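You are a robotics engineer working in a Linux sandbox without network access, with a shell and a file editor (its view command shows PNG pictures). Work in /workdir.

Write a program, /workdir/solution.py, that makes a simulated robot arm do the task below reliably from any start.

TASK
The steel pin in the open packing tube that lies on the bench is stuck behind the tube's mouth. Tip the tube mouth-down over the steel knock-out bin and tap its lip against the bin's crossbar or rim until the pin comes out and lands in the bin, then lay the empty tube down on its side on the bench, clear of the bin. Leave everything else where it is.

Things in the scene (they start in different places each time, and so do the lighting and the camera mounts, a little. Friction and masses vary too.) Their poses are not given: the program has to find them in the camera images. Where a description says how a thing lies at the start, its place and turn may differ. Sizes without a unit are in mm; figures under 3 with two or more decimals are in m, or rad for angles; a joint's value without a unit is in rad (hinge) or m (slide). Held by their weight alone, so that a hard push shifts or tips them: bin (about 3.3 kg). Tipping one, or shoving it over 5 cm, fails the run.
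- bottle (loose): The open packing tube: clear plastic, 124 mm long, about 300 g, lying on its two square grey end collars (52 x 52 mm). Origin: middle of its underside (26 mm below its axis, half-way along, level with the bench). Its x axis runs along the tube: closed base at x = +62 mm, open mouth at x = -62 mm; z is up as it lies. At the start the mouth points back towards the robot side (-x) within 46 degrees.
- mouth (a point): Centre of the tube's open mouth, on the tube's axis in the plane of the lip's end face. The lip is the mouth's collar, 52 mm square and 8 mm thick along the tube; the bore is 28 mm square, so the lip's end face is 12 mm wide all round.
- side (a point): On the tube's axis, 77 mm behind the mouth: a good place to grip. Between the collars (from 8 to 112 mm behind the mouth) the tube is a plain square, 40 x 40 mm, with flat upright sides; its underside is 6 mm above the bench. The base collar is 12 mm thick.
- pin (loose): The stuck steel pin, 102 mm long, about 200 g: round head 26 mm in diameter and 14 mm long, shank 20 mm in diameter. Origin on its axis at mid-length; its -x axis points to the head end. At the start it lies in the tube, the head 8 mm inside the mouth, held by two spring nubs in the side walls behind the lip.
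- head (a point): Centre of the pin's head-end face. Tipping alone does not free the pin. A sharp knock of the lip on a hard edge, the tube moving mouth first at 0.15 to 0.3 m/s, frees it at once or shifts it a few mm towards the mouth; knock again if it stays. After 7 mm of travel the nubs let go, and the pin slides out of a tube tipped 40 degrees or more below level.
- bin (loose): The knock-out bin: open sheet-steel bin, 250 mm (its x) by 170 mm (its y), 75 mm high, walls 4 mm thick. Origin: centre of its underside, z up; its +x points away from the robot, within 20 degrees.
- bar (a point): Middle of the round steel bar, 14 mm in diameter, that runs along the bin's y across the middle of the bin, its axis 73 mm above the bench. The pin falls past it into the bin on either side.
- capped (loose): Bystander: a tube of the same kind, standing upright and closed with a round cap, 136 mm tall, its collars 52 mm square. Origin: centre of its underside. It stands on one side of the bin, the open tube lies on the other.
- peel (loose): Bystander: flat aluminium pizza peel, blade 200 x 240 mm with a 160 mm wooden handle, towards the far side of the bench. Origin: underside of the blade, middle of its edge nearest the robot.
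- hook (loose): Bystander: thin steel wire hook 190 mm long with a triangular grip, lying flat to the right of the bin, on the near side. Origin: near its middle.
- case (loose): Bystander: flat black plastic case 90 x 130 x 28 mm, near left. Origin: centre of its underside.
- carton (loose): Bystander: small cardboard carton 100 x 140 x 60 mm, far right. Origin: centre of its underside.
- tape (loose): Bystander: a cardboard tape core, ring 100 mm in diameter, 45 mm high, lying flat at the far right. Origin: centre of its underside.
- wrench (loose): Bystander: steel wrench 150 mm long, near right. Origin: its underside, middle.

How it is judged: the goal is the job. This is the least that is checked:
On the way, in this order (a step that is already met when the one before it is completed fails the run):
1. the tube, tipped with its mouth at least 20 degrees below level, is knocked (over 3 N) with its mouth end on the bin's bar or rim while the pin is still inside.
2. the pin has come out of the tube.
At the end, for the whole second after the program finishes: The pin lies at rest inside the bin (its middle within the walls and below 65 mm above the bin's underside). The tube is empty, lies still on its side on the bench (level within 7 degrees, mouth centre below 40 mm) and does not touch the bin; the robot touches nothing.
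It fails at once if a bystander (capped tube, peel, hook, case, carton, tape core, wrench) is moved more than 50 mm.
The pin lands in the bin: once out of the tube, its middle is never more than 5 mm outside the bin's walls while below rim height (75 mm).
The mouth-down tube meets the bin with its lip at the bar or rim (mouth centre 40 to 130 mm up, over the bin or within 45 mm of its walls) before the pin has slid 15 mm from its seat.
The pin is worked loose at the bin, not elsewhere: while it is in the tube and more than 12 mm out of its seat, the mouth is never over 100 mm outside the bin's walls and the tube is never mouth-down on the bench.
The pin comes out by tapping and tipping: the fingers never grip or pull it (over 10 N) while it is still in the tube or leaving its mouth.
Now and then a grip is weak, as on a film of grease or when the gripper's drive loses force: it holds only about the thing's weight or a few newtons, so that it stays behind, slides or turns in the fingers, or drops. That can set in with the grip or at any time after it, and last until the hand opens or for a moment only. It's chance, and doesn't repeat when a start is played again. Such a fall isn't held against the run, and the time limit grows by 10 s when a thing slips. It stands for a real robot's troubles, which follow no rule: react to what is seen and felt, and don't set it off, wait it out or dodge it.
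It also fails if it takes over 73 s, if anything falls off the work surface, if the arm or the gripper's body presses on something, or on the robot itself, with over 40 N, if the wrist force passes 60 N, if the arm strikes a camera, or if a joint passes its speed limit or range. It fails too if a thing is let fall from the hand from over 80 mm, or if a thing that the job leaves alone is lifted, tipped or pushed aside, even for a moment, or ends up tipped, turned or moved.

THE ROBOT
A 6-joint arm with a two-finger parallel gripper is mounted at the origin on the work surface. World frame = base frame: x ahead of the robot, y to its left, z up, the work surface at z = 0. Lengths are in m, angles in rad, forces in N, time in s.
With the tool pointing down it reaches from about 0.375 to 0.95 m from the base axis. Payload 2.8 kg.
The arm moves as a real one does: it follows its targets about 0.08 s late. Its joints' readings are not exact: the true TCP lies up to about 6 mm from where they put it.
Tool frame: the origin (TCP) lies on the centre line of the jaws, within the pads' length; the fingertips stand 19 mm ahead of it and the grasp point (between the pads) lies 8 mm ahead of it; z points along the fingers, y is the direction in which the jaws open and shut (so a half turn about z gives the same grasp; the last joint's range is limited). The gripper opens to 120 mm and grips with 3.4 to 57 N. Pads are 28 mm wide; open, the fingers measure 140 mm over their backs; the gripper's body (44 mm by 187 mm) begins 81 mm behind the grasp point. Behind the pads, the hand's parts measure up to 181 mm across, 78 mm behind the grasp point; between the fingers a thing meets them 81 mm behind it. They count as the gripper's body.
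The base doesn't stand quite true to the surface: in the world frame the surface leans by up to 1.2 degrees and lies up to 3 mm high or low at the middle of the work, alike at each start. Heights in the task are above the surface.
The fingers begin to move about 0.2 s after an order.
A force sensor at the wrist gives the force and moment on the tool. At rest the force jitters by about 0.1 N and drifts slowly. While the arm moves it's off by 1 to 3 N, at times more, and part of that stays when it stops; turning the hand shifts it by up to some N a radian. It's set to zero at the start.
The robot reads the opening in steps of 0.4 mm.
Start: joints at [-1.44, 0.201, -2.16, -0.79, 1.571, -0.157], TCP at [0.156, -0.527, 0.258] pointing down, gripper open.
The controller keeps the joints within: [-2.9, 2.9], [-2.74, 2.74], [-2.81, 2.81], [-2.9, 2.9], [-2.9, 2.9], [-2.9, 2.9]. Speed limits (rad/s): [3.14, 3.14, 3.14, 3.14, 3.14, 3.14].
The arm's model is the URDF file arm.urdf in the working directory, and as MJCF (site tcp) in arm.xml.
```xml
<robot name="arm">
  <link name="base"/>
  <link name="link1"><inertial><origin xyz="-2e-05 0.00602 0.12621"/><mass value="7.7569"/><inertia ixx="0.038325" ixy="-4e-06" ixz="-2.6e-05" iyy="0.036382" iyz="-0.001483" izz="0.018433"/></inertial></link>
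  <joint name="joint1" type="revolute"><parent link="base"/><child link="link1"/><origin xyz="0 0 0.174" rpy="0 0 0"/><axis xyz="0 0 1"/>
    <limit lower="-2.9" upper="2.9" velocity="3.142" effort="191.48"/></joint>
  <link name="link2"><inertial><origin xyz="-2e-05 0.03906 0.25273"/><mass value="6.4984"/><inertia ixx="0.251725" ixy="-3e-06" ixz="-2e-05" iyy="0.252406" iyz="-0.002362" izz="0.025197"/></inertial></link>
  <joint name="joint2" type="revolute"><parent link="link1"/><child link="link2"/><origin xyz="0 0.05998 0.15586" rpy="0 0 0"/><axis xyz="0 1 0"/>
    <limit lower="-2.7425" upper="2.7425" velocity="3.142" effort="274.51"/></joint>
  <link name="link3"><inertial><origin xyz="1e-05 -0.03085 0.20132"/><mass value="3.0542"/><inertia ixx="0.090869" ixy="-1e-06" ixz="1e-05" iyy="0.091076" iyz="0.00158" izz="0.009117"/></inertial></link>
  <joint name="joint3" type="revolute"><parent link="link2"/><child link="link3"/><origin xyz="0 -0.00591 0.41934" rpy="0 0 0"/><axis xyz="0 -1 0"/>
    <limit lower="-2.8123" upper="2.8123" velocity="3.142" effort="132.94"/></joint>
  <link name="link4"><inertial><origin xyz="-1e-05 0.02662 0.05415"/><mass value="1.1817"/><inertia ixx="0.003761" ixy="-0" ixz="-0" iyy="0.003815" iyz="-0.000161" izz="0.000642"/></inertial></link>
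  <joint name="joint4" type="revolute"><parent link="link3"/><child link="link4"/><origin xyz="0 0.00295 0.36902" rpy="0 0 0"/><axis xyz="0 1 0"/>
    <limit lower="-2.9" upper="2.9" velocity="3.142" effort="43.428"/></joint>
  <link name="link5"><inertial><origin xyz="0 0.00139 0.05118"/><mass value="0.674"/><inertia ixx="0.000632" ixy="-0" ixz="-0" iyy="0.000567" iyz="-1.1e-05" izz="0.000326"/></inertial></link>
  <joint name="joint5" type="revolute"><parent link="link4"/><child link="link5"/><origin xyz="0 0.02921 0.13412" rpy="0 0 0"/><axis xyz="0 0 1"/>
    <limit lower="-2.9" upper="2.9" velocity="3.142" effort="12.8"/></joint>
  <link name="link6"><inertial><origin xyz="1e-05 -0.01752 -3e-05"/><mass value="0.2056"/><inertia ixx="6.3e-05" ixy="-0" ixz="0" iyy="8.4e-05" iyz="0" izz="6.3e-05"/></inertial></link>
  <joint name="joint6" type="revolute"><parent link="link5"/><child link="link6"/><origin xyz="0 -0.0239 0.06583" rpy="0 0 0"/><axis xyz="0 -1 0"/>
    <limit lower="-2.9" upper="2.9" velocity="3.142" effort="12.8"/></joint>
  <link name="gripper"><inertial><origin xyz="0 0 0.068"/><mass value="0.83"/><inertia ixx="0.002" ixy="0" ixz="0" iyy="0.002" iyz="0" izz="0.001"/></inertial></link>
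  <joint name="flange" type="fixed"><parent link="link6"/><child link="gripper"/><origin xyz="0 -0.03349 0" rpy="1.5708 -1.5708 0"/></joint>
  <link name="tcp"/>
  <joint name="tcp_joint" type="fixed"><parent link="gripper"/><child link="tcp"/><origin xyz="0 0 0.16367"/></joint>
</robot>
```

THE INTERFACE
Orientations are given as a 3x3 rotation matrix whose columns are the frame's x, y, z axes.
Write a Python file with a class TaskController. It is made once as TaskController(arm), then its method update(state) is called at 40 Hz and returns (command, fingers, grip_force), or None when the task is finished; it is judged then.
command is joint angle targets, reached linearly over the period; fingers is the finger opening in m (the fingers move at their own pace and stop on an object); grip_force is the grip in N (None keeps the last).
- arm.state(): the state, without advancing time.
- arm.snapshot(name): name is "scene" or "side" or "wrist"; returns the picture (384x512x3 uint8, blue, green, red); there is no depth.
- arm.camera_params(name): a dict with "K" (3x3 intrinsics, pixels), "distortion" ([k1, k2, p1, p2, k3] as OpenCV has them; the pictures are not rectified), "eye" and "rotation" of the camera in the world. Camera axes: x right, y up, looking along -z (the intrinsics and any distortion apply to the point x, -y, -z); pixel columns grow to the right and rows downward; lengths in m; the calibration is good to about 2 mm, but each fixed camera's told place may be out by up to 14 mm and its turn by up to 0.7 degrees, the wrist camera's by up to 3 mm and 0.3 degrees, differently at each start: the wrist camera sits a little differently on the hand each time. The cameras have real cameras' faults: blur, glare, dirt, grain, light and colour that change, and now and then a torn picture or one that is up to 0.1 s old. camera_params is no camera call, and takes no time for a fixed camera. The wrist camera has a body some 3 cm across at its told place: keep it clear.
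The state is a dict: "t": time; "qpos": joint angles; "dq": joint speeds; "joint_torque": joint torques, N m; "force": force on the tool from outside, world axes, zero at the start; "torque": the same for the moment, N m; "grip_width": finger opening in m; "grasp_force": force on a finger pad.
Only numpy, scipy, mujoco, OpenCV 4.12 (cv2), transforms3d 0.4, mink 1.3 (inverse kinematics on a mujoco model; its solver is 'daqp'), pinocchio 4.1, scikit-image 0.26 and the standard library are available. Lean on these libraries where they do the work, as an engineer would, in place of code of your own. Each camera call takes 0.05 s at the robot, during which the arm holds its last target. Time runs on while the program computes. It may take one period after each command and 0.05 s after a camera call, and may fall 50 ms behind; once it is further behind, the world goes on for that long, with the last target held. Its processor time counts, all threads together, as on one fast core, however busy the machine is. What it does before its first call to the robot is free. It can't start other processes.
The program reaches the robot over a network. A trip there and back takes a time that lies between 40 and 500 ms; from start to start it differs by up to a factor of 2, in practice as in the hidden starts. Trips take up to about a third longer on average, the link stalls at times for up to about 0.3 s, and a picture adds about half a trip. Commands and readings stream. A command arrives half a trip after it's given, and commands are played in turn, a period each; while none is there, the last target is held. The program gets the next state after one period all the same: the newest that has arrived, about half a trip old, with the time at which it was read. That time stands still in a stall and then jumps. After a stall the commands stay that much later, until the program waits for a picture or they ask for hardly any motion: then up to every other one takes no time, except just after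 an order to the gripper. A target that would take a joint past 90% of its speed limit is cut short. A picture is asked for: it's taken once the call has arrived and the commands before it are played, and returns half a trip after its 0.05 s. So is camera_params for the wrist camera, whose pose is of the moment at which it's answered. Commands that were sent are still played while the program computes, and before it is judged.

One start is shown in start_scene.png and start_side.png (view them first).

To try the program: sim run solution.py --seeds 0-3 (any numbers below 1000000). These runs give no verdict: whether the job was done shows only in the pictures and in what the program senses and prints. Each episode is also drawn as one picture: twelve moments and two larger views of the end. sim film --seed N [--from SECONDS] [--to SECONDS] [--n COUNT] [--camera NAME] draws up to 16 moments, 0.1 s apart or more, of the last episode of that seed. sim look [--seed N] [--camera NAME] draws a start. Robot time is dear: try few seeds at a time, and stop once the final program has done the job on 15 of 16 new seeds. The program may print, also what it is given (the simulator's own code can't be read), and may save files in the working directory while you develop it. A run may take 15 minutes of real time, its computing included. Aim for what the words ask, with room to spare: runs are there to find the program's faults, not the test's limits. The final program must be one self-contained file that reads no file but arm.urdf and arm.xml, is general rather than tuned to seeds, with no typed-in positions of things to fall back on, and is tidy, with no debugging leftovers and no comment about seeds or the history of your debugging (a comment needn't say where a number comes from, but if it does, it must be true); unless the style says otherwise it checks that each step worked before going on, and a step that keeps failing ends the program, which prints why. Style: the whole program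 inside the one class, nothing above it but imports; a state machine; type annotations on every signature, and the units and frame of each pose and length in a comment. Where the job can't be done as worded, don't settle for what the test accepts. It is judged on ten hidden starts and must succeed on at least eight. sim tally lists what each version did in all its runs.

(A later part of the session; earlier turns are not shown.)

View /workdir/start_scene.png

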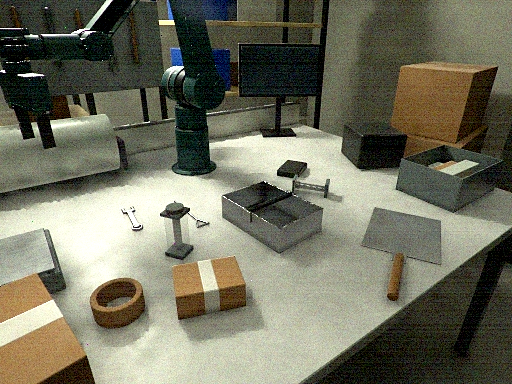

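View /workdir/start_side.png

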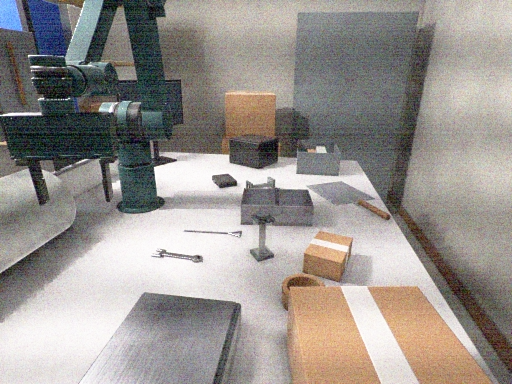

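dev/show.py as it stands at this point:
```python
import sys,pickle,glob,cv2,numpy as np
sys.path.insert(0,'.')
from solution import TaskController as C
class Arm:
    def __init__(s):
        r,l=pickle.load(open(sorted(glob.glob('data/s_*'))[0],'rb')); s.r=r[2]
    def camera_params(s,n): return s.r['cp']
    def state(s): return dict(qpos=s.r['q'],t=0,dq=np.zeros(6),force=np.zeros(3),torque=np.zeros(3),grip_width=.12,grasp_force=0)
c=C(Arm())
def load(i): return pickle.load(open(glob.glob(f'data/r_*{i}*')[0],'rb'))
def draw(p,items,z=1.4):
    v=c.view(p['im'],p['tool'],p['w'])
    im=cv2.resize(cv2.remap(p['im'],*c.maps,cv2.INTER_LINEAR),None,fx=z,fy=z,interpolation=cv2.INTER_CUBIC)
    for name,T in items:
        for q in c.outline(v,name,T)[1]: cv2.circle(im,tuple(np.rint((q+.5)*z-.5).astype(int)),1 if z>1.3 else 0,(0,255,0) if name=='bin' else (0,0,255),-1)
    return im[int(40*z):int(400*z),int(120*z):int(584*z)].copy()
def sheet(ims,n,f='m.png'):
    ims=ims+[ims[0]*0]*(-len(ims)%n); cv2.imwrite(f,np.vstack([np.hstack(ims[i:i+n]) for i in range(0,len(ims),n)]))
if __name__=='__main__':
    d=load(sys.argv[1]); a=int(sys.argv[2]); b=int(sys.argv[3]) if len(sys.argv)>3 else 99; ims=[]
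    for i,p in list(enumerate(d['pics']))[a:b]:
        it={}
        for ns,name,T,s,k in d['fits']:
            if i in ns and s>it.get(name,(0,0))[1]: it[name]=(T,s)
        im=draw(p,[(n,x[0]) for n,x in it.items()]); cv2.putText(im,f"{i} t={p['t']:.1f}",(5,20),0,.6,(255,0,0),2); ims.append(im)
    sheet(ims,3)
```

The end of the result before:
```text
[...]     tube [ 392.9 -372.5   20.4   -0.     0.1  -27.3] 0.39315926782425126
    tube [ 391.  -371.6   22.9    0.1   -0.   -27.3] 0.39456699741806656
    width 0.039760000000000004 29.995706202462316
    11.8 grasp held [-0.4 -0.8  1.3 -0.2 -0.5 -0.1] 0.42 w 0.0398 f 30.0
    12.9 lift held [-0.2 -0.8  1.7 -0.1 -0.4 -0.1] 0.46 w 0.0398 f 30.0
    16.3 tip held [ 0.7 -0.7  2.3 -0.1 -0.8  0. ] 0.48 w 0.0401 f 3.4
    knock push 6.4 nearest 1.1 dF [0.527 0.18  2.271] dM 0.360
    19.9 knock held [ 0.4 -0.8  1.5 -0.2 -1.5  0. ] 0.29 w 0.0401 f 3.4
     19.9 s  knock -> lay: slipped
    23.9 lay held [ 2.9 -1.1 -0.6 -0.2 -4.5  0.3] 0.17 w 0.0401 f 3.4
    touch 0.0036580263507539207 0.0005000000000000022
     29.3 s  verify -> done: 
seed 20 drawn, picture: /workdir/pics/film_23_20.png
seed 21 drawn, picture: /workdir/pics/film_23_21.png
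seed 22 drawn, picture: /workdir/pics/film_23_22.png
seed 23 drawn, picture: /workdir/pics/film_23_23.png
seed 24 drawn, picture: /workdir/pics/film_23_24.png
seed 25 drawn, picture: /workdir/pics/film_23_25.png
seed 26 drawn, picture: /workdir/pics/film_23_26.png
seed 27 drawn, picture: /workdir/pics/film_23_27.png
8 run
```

```bash
cd /workdir; python -c "
import sys; sys.path.insert(0,'dev')
from show import *
sheet([cv2.imread(f'pics/film_23_{s}.png')[675:] for s in range(20,26)],2,'m1.png')
ims=[]
for i,ks in (('69.9_1.2233',(0,1,2,5,6,7)),('86.1_1.2172',(0,1,2))):
  d=load(i)
  for k in ks:
    ims.append(cv2.remap(d['pics'][k]['im'],*c.maps,1))
  for x in d['fits']:
    if len(x[0])==3 and x[1]=='tube': print(x[0],c.sh(x[2]),round(x[3],2))
sheet(ims,3)
"
```

View /workdir/m1.png

View /workdir/m.png

```text
[0, 1, 2] [ 4.190e+02  3.678e+02  3.040e+01 -1.000e-01 -2.000e-01  3.970e+01] 0.29
[0, 1, 2] [ 4.325e+02  3.533e+02  3.000e+01 -1.000e-01  0.000e+00  4.120e+01] 0.21
[0, 1, 2] [ 4.060e+02  3.825e+02  2.910e+01 -0.000e+00 -3.000e-01  4.130e+01] 0.21
[0, 1, 2] [ 680.5 -454.2   24.3   -0.     0.     1.6] 0.12
[0, 1, 2] [ 6.889e+02 -4.734e+02  2.610e+01 -1.000e-01 -0.000e+00  2.080e+01] 0.13
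[0, 1, 2] [2.981e+02 2.157e+02 2.410e+01 5.000e-01 1.000e-01 1.070e+01] 0.23
[0, 1, 2] [2.952e+02 2.324e+02 2.660e+01 2.000e-01 3.000e-01 1.240e+01] 0.31
[0, 1, 2] [ 7.20e+02 -3.57e+02  2.43e+01 -1.00e-01  4.00e-01 -2.20e+01] 0.2
[0, 1, 2] [ 4.101e+02  3.602e+02  2.450e+01 -0.000e+00 -2.000e-01  3.410e+01] 0.19
[0, 1, 2] [ 6.647e+02  5.020e+02  2.610e+01 -3.000e-01 -0.000e+00  1.000e+00] 0.14
[5, 6, 7] [ 4.217e+02  3.653e+02  3.100e+01 -2.000e-01 -1.000e-01  4.480e+01] 0.44
[5, 6, 7] [429.6 355.3  30.7  -0.    0.   39.4] 0.24
[5, 6, 7] [2.988e+02 2.162e+02 2.420e+01 4.000e-01 1.000e-01 1.050e+01] 0.22
[5, 6, 7] [ 6.823e+02 -4.590e+02  2.550e+01  0.000e+00 -1.000e-01  8.000e-01] 0.13
[5, 6, 7] [2.958e+02 2.323e+02 2.670e+01 2.000e-01 4.000e-01 1.290e+01] 0.26
[5, 6, 7] [ 4.081e+02  3.818e+02  2.890e+01  1.000e-01 -3.000e-01  3.620e+01] 0.22
[5, 6, 7] [ 688.6 -472.3   26.9   -0.    -0.    22.2] 0.14
[5, 6, 7] [ 7.211e+02 -3.576e+02  2.330e+01 -1.000e-01  2.000e-01 -2.190e+01] 0.2
[5, 6, 7] [ 4.099e+02  3.613e+02  2.440e+01 -1.000e-01  1.000e-01  4.250e+01] 0.22
[5, 6, 7] [ 6.648e+02  5.078e+02  2.970e+01  3.000e-01 -1.000e-01 -8.000e-01] 0.12
[0, 1, 2] [ 5.862e+02 -4.247e+02  2.640e+01  2.000e-01 -1.000e-01  2.260e+01] 0.11
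[0, 1, 2] [ 3.676e+02 -3.152e+02  2.310e+01  1.000e-01  1.000e-01  2.310e+01] 0.26
[0, 1, 2] [3.674e+02 2.903e+02 2.410e+01 1.000e-01 1.000e-01 8.900e+00] 0.14
[0, 1, 2] [ 5.794e+02 -4.561e+02  2.500e+01  0.000e+00 -1.000e-01  1.020e+01] 0.16
[0, 1, 2] [ 6.589e+02  5.125e+02  2.900e+01  1.000e-01 -1.000e-01 -3.300e+00] 0.11
[0, 1, 2] [ 3.706e+02 -3.265e+02  2.500e+01  0.000e+00  3.000e-01  2.330e+01] 0.25
[0, 1, 2] [638.6 -51.7  26.2  -0.    0.   -7.4] 0.12
[0, 1, 2] [642.3 -13.5  25.7  -0.    0.   -6.2] 0.12
[0, 1, 2] [ 3.692e+02  2.717e+02  2.490e+01 -0.000e+00 -2.000e-01  6.100e+00] 0.12
[0, 1, 2] [ 7.621e+02 -3.207e+02  2.940e+01 -0.000e+00 -1.000e-01  4.000e-01] 0.11
```

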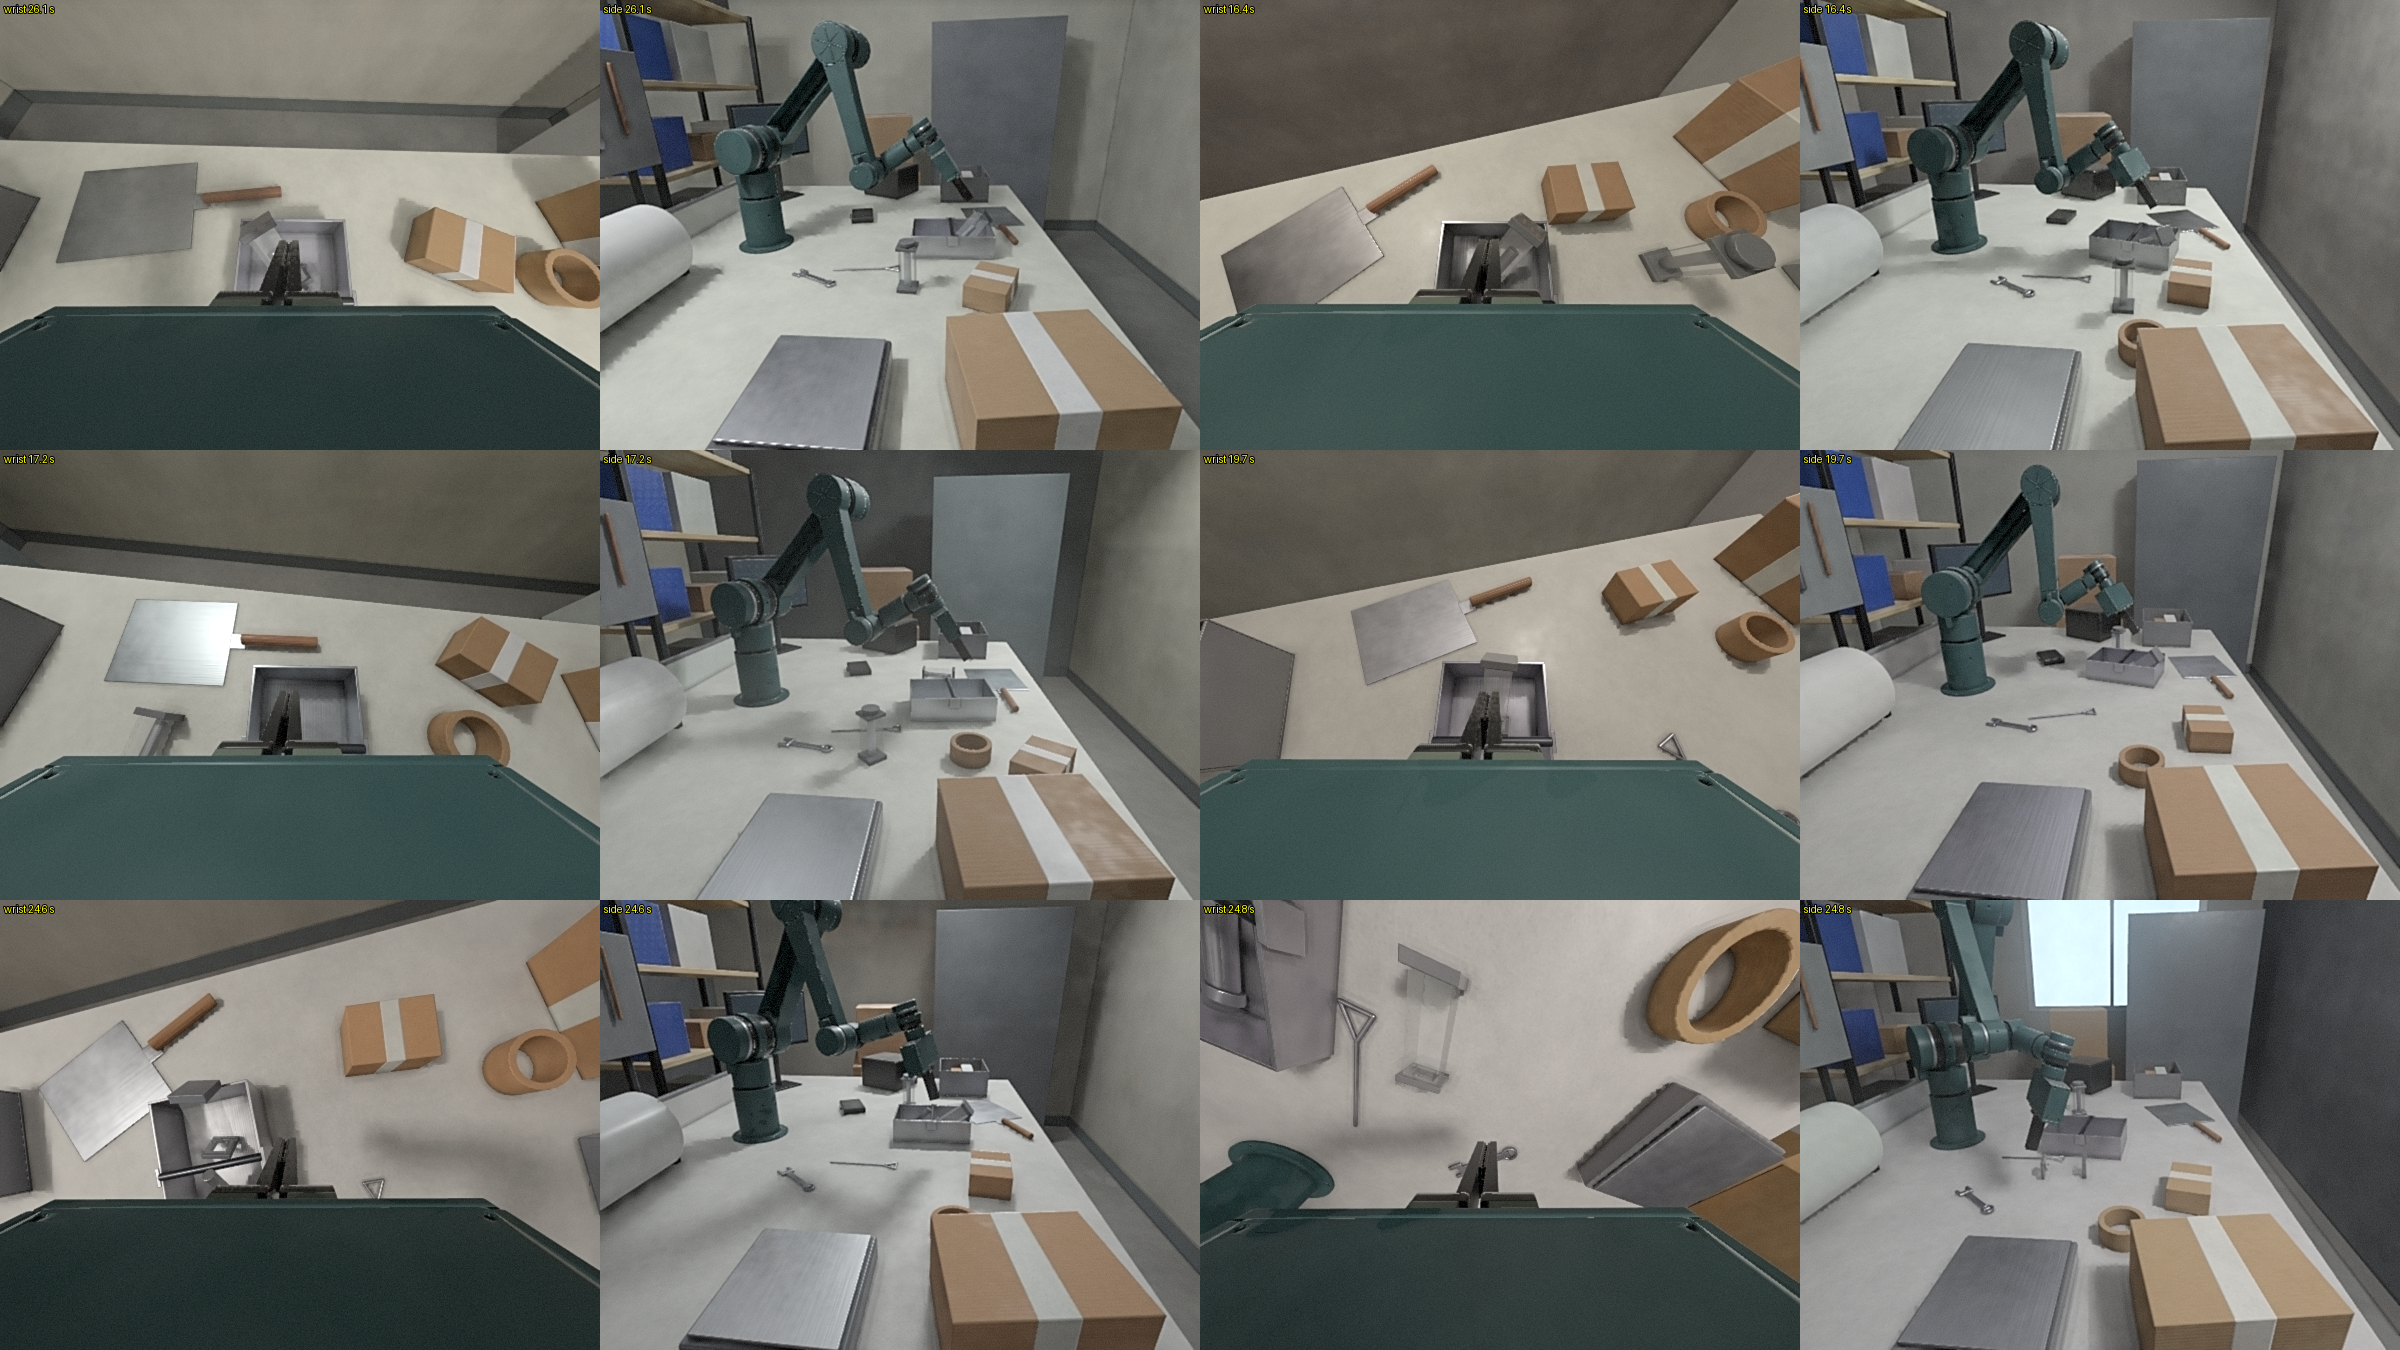

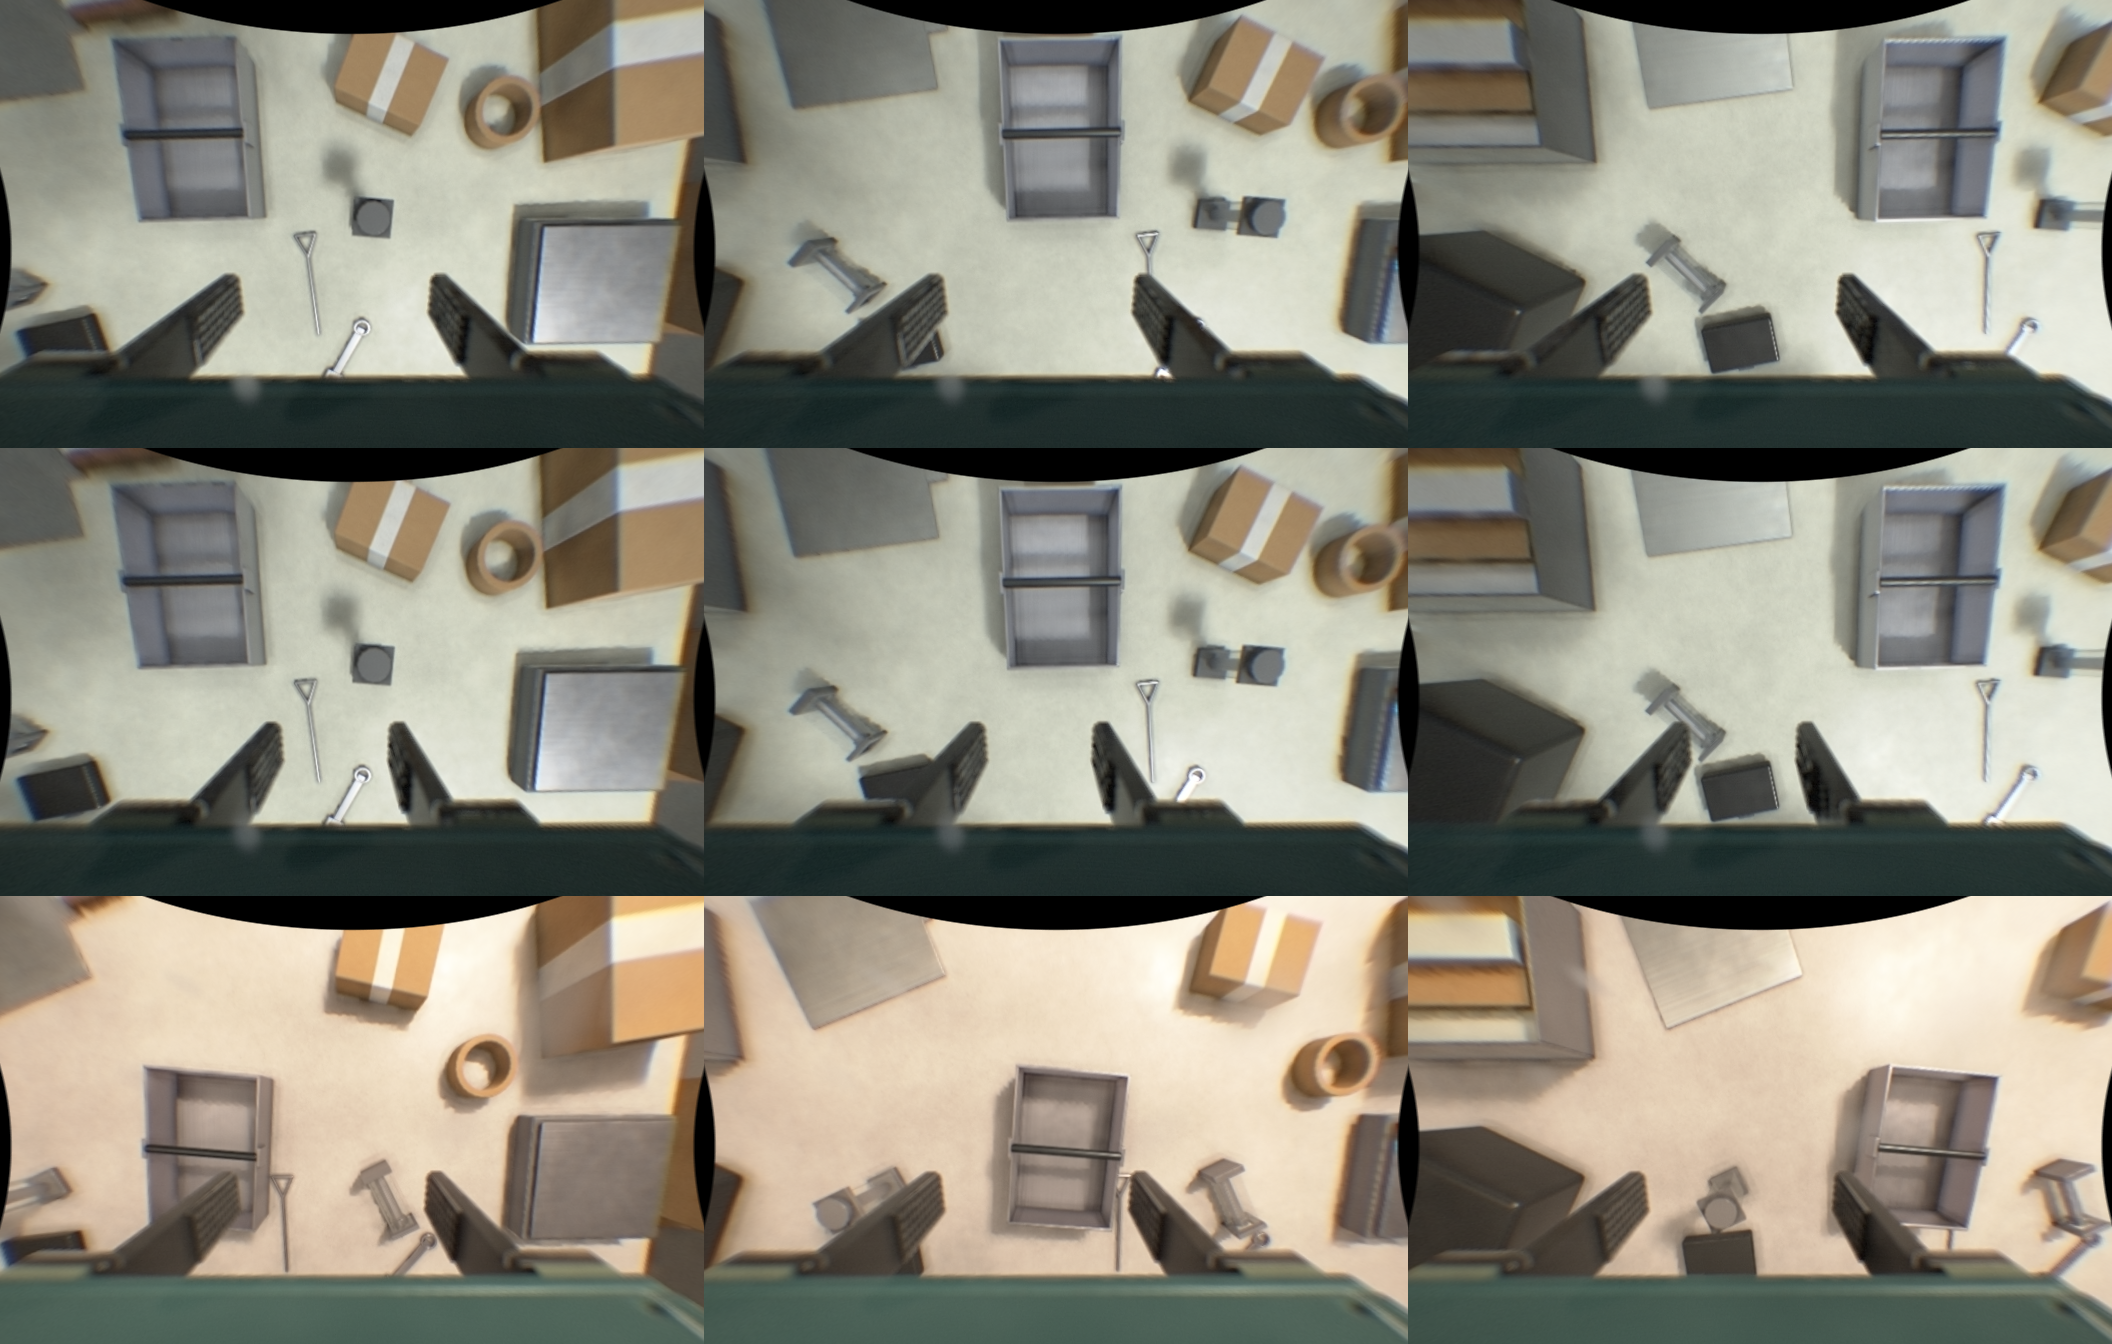

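```bash
cd /workdir; python -c "
import sys; sys.path.insert(0,'dev')
from show import *
np.set_printoptions(precision=2,suppress=True,linewidth=170)
for f in sorted(glob.glob('data/r_*'))[2:]:
    d=pickle.load(open(f,'rb')); L=d['log']; t=np.array([x[0]['t'] for x in L]); F=np.array([x[0]['force'][2] for x in L])
    def at(k): i=np.searchsorted(t,d['pics'][k]['t']-.1); return F[i-4:i].mean()
    print(f[-12:],np.array([at(k) for k in range(4,len(d['pics']))]))
"
```

```text
3_1.2160.pkl [ 0.13  2.17 -4.87 -5.52 -3.22 -3.08  0.35 -0.33]
3_1.2180.pkl [ 0.31  0.33 -4.07 -4.38 -2.39 -2.58 -0.2   0.22]
4_1.2062.pkl [-0.39 -0.69 -5.76 -4.52 -2.7  -3.59 -0.97  0.44]
4_1.2333.pkl [ 0.19 -1.06 -4.97 -6.54 -6.8  -4.9  -3.99 -0.2  -0.07]
8_1.2293.pkl [-0.03  0.18 -4.82 -4.17 -2.35 -3.01  0.03  0.05]
2_1.2120.pkl [ 0.86 -0.45 -4.66 -6.19 -4.33 -3.5   0.34  0.13]
0_1.2394.pkl [-0.87 -0.23 -6.46 -3.72 -1.79 -4.18 -0.93  0.88]
5_1.2299.pkl [ 0.25  0.33 -4.04 -5.62 -5.44 -3.24 -2.07  0.96 -0.25]
9_1.2118.pkl [ 0.21 -1.23 -4.83  0.09]
9_1.2211.pkl [-0.08  0.46 -5.5 ]
9_1.2233.pkl [ 1.35 -0.5  -0.29 -0.21 -0.82  1.19  1.84 -5.04 -8.31]
0_1.2145.pkl [ 0.    0.89 -5.03 -5.67]
5_1.2263.pkl [ 0.16  0.23 -4.42 -5.28 -5.25 -3.59]
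1_1.2172.pkl [ 0.03  3.19 -6.02 -5.43 -3.4 ]
5_1.2232.pkl [-0.38 -0.32 -4.11 -4.1  -4.16 -2.35 -2.73 -0.22 -0.11]
3_1.2343.pkl [-0.58 -0.4  -5.95 -4.6  -2.15 -3.65 -0.73 -0.26]
```

```bash
cd /workdir; cat > dev/pin.py <<'E'
import sys; sys.path.insert(0,'dev')
from show import *
np.set_printoptions(precision=2,suppress=True,linewidth=200)
def feat(v,T):
    x,y=np.meshgrid(np.linspace(-.02,.025,16),np.arange(-.036,.0361,.002),indexing='ij')
    g=np.log(c.pick(v['grey'],c.project(v,c.apply(T,np.dstack([x,y,0*x])))));p=np.median(g,0)
    bench=np.linspace(p[:3].mean(),p[-3:].mean(),len(p)); d=(p-bench)[12:25]
    return np.sqrt((d**2).mean()), np.abs(np.diff(d)).sum(), np.abs(np.diff(d,2)).sum()
def floor(v,B):
    x,y=np.meshgrid(np.arange(-.118,.119,.003),np.arange(-.076,.077,.003),indexing='ij')
    px=c.project(v,c.apply(B,np.dstack([x,y,0*x+.014])));g=np.log(c.pick(v['grey'],px)+1)
    return g-cv2.GaussianBlur(g,(0,0),6), c.pick(v['visible'],px,0)
ims=[]
for f in sorted(glob.glob('data/r_*')):
    d=pickle.load(open(f,'rb')); V=lambda k:c.view(d['pics'][k]['im'],d['pics'][k]['tool'],d['pics'][k]['w'])
    fs=[x for x in d['fits'] if len(x[0])==2]; k=fs[-1][0][1]; T=max([x for x in fs if k in x[0]],key=lambda x:x[3])[2]
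    out=[np.array(feat(V(k),T))]
    if d['pics'][-1]['w']>.06:
        v=V(-2);T2,q=c.best_fit([v],'tube',[T@c.pose((a,0,0)) for a in(-.004,0,.004)],(.02,.02,.005,.015,.015,.2)); out+=[np.array(feat(v,T2)),round(q,2),c.sh(np.linalg.inv(T)@T2)]
        B=max([x for x in d['fits'] if x[1]=='bin' and len(x[0])==3],key=lambda x:x[3])[2]
        sp=(.01,.01,.004,.01,.01,.05);a,b=V(1),V(-1);Ba=c.fit([a],'bin',B,sp)[0];Bb=c.fit([b],'bin',B,sp)[0]
        (ga,ma),(gb,mb)=floor(a,Ba),floor(b,Bb);D=cv2.blur(abs(ga-gb)*ma*mb,(9,9));out+=[round(D.max(),3),round(np.median(D),3),c.sh(np.linalg.inv(Ba)@Bb)[[0,1,5]]]
        ims.append(cv2.resize(np.clip(np.hstack([ga+.5,gb+.5,D*5])*255,0,255).astype(np.uint8),None,fx=3,fy=3))
    print(f[-12:],*out)
sheet(ims,4)
E
python dev/pin.py
```

View /workdir/m.png

```text
1_1.2189.pkl [0.17 1.17 1.05] [0.05 0.12 0.09] 0.54 [ 1.9 -1.3  1.2  0.2 -0.  -1.1] 0.337 0.035 [-1.7 -1.   0.2]
2_1.2166.pkl [0.17 0.8  0.93] [0.05 0.13 0.11] 0.49 [ 2.3  4.   2.3  0.2 -0.   0. ] 0.302 0.046 [-1.4 -0.   0.1]
3_1.2160.pkl [0.14 0.79 0.66] [0.06 0.04 0.02] 0.46 [ 1.5 -3.9  0.   0.1  0.1 -0.2] 0.205 0.016 [-0.5  0.6  0. ]
3_1.2180.pkl [0.25 0.48 0.44] [0.02 0.05 0.05] 0.5 [ 3.1  0.8  1.3  0.1  0.3 -0.1] 0.244 0.029 [-0.7  0.1  0. ]
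4_1.2062.pkl [0.21 1.09 1.22] [0.02 0.04 0.03] 0.48 [ 1.4  3.   0.7  0.1  0.2 -0. ] 0.217 0.012 [-1.  -0.8 -0. ]
4_1.2333.pkl [0.23 1.07 0.89] [0.01 0.05 0.03] 0.55 [ 3.8  0.9  0.3  0.1  0.2 -0. ] 0.333 0.009 [-0.6  0.   0.1]
8_1.2293.pkl [0.35 0.63 0.43] [0.02 0.04 0.04] 0.53 [ 3.4  0.9  1.7  0.4 -0.1  0.1] 0.316 0.018 [-0.5  0.2 -0. ]
2_1.2120.pkl [0.31 0.65 0.58] [0.02 0.01 0.01] 0.5 [ 2.   3.1  2.   0.3 -0.  -0.2] 0.229 0.012 [-0.6  0.1 -0. ]
0_1.2394.pkl [0.23 1.22 0.99] [0.01 0.05 0.03] 0.52 [ 1.9 -4.8  2.2  0.1 -0.2  0.2] 0.262 0.019 [-0.2  0.3  0. ]
5_1.2299.pkl [0.33 1.28 1.33] [0.01 0.06 0.07] 0.58 [ 2.5  1.4  2.1  0.3 -0.1  0. ] 0.122 0.011 [-0.   0.3  0.1]
9_1.2118.pkl [0.34 0.85 0.82]
9_1.2211.pkl [0.33 1.05 0.84]
9_1.2233.pkl [0.31 1.16 1.2 ]
0_1.2145.pkl [0.19 0.65 0.6 ]
5_1.2263.pkl [0.07 0.22 0.25]
1_1.2172.pkl [0.31 0.62 0.54]
5_1.2232.pkl [0.2  1.17 0.92] [0.02 0.05 0.05] 0.49 [ 1.5  3.1  1.8  0.2  0.  -0. ] 0.124 0.007 [-0.2  0.1 -0. ]
3_1.2343.pkl [0.27 0.6  0.54] [0.02 0.03 0.03] 0.43 [-3.1 -0.7  1.2  0.1 -0.2 -0.3] 0.21 0.006 [-0.   0.2 -0. ]
```

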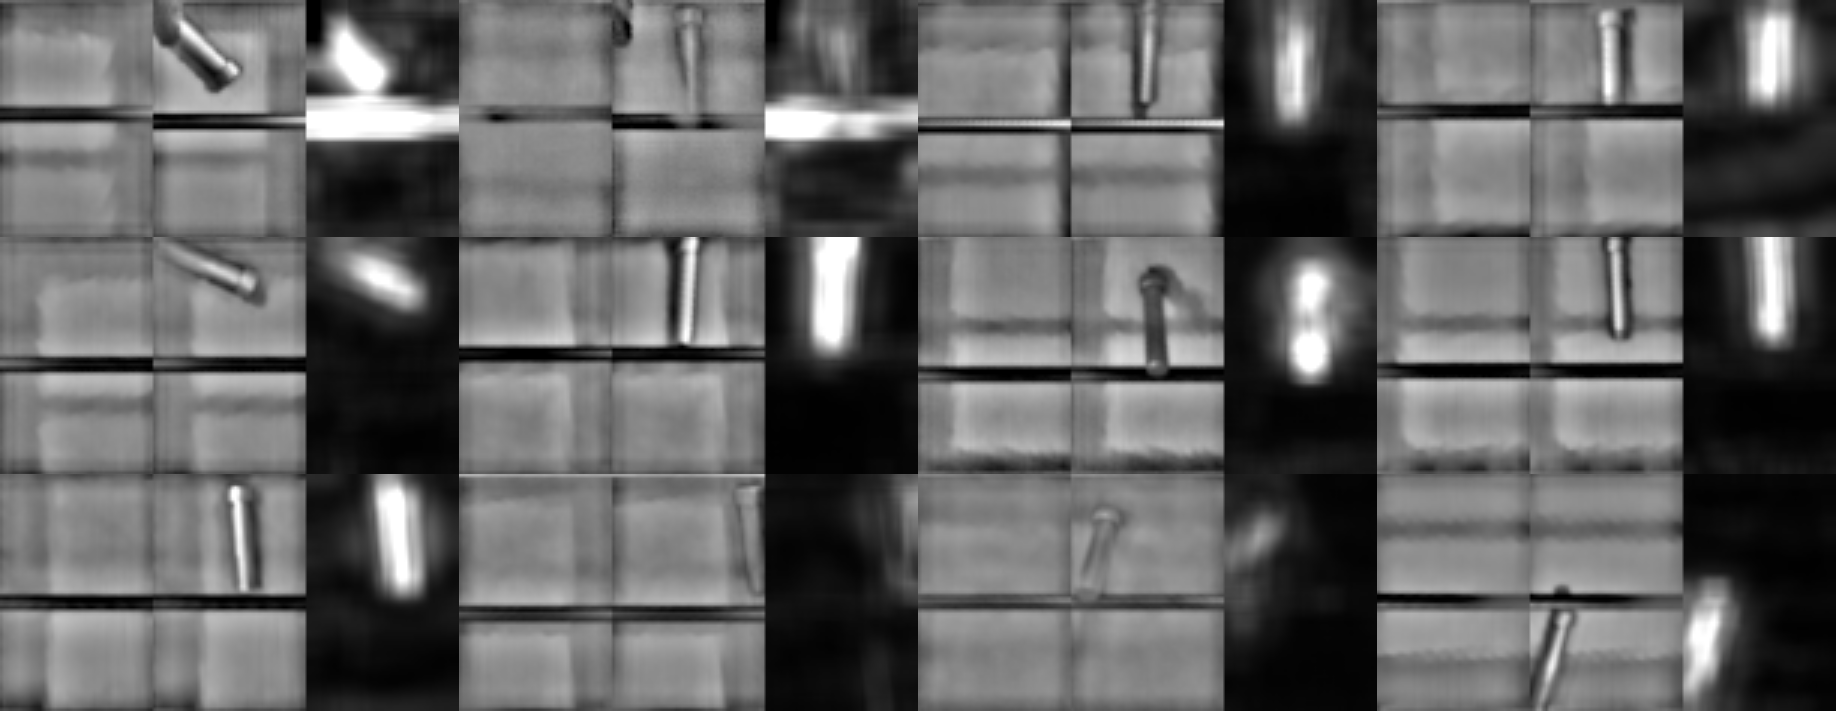

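```bash
cd /workdir; cat > dev/gap.py <<'E'
import sys; sys.path.insert(0,'dev')
from show import *
np.set_printoptions(precision=1,suppress=True,linewidth=200)
ims=[]
for f in sorted(glob.glob('data/r_*')):
    d=pickle.load(open(f,'rb'))
    fs=[x for x in d['fits'] if len(x[0])==2]; k=fs[-1][0][1]; T=max([x for x in fs if k in x[0]],key=lambda x:x[3])[2]
    L=d['log']; ev=[i for i in range(1,len(L)) if L[i][2]!=L[i-1][2]]
    print(f[-12:],round(T[1,3],2),[ (L[i][2],1000*(np.linalg.inv(T)@c.fk(L[i+8][0]['qpos']))[:3,3], 1000*(np.linalg.inv(T)@c.fk(L[i+8][1]))[:3,3]) for i in ev[1:3]])
    for j in (k-1,):
        p=d['pics'][j];v=c.view(p['im'],p['tool'],p['w']);x,y=np.meshgrid(np.arange(.12,-.14,-.001),np.arange(.12,-.12,-.001),indexing='ij')
        im=c.pick(cv2.remap(p['im'],*c.maps,1),c.project(v,c.apply(T,np.dstack([x,y,0*x-.023])))); cv2.rectangle(im,(94,58),(146,182),(0,0,255)); ims.append(im)
sheet(ims,6)
E
python dev/gap.py
```

View /workdir/m.png

```text
1_1.2189.pkl -0.29 [(0, array([18.1,  0.4,  9.2]), array([18.7,  0. ,  9.5])), (0.068, array([18.7, -4.6,  9.2]), array([16.5, -2.4,  5.6]))]
2_1.2166.pkl 0.22 [(0, array([18. , -0.3,  8.8]), array([18.7, -0. ,  9.5])), (0.068, array([18.1,  2.3,  8.9]), array([15.3, -0.1,  3.9]))]
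3_1.2160.pkl -0.27 [(0.0, array([4.8, 0.6, 9.1]), array([4.7, 0. , 9.5])), (0.068, array([ 6.2, -6. ,  9.5]), array([ 5.7, -2.9,  5.9]))]
3_1.2180.pkl -0.27 [(0.0, array([ 4.3, -0.2,  9. ]), array([4.7, 0. , 9.5])), (0.068, array([ 5.3, -1.3,  8.8]), array([ 3.6, -1.4,  5.8]))]
4_1.2062.pkl 0.25 [(0.0, array([ 3.6, -1.3,  8.5]), array([ 4.7, -0. ,  9.5])), (0.068, array([5. , 1.1, 9.3]), array([ 4.7, -0.2,  6.2]))]
4_1.2333.pkl -0.3 [(0.0, array([4.4, 0. , 9.1]), array([ 4.7, -0. ,  9.5])), (0.068, array([6.1, 0.7, 8.7]), array([4.6, 0.4, 4.7]))]
8_1.2293.pkl 0.26 [(0.0, array([ 4.6, -0.1,  9.3]), array([4.7, 0. , 9.5])), (0.068, array([ 6. , -0.1,  9.3]), array([ 4.1, -0.4,  6.1]))]
2_1.2120.pkl 0.32 [(0.0, array([ 4.4, -0.3,  8.9]), array([ 4.7, -0. ,  9.5])), (0.068, array([ 4.8, -2.6,  8.6]), array([ 3.4, -3.6,  5.9]))]
0_1.2394.pkl -0.22 [(0.0, array([4.4, 0.5, 9. ]), array([4.7, 0. , 9.5])), (0.068, array([ 4.9, -3.9,  9.5]), array([ 3.9, -1.6,  5.6]))]
5_1.2299.pkl 0.37 [(0.0, array([ 5.6, -0.1,  9.6]), array([ 4.7, -0. ,  9.5])), (0.068, array([ 5.4, -0.9,  9. ]), array([ 4.4, -1.6,  6.5]))]
9_1.2118.pkl 0.25 [(0.0, array([ 3.6, -1.4,  8.3]), array([ 4.7, -0. ,  9.5]))]
9_1.2211.pkl 0.41 [(0.0, array([ 4.7, -0. ,  9.2]), array([4.7, 0. , 9.5]))]
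9_1.2233.pkl 0.36 [(0.0, array([4.8, 0.1, 9.2]), array([4.7, 0. , 9.5]))]
0_1.2145.pkl -0.33 [(0.0, array([4.7, 0.3, 9.3]), array([4.7, 0. , 9.5]))]
5_1.2263.pkl -0.39 [(0.0, array([3.9, 0.1, 8.7]), array([4.7, 0. , 9.5]))]
1_1.2172.pkl -0.33 [(0.0, array([ 4.8, -0.3,  9.4]), array([4.7, 0. , 9.5]))]
5_1.2232.pkl 0.27 [(0.0, array([ 3.9, -1. ,  8.5]), array([ 4.7, -0. ,  9.5])), (0.068, array([ 3.8, -0.2,  8.4]), array([ 2.8, -1.6,  5.8]))]
3_1.2343.pkl -0.37 [(0.0, array([4.1, 0.8, 8.8]), array([4.7, 0. , 9.5])), (0.068, array([ 3. ,  0.8, 12.8]), array([ 2.6,  1.1, 10.7]))]
```

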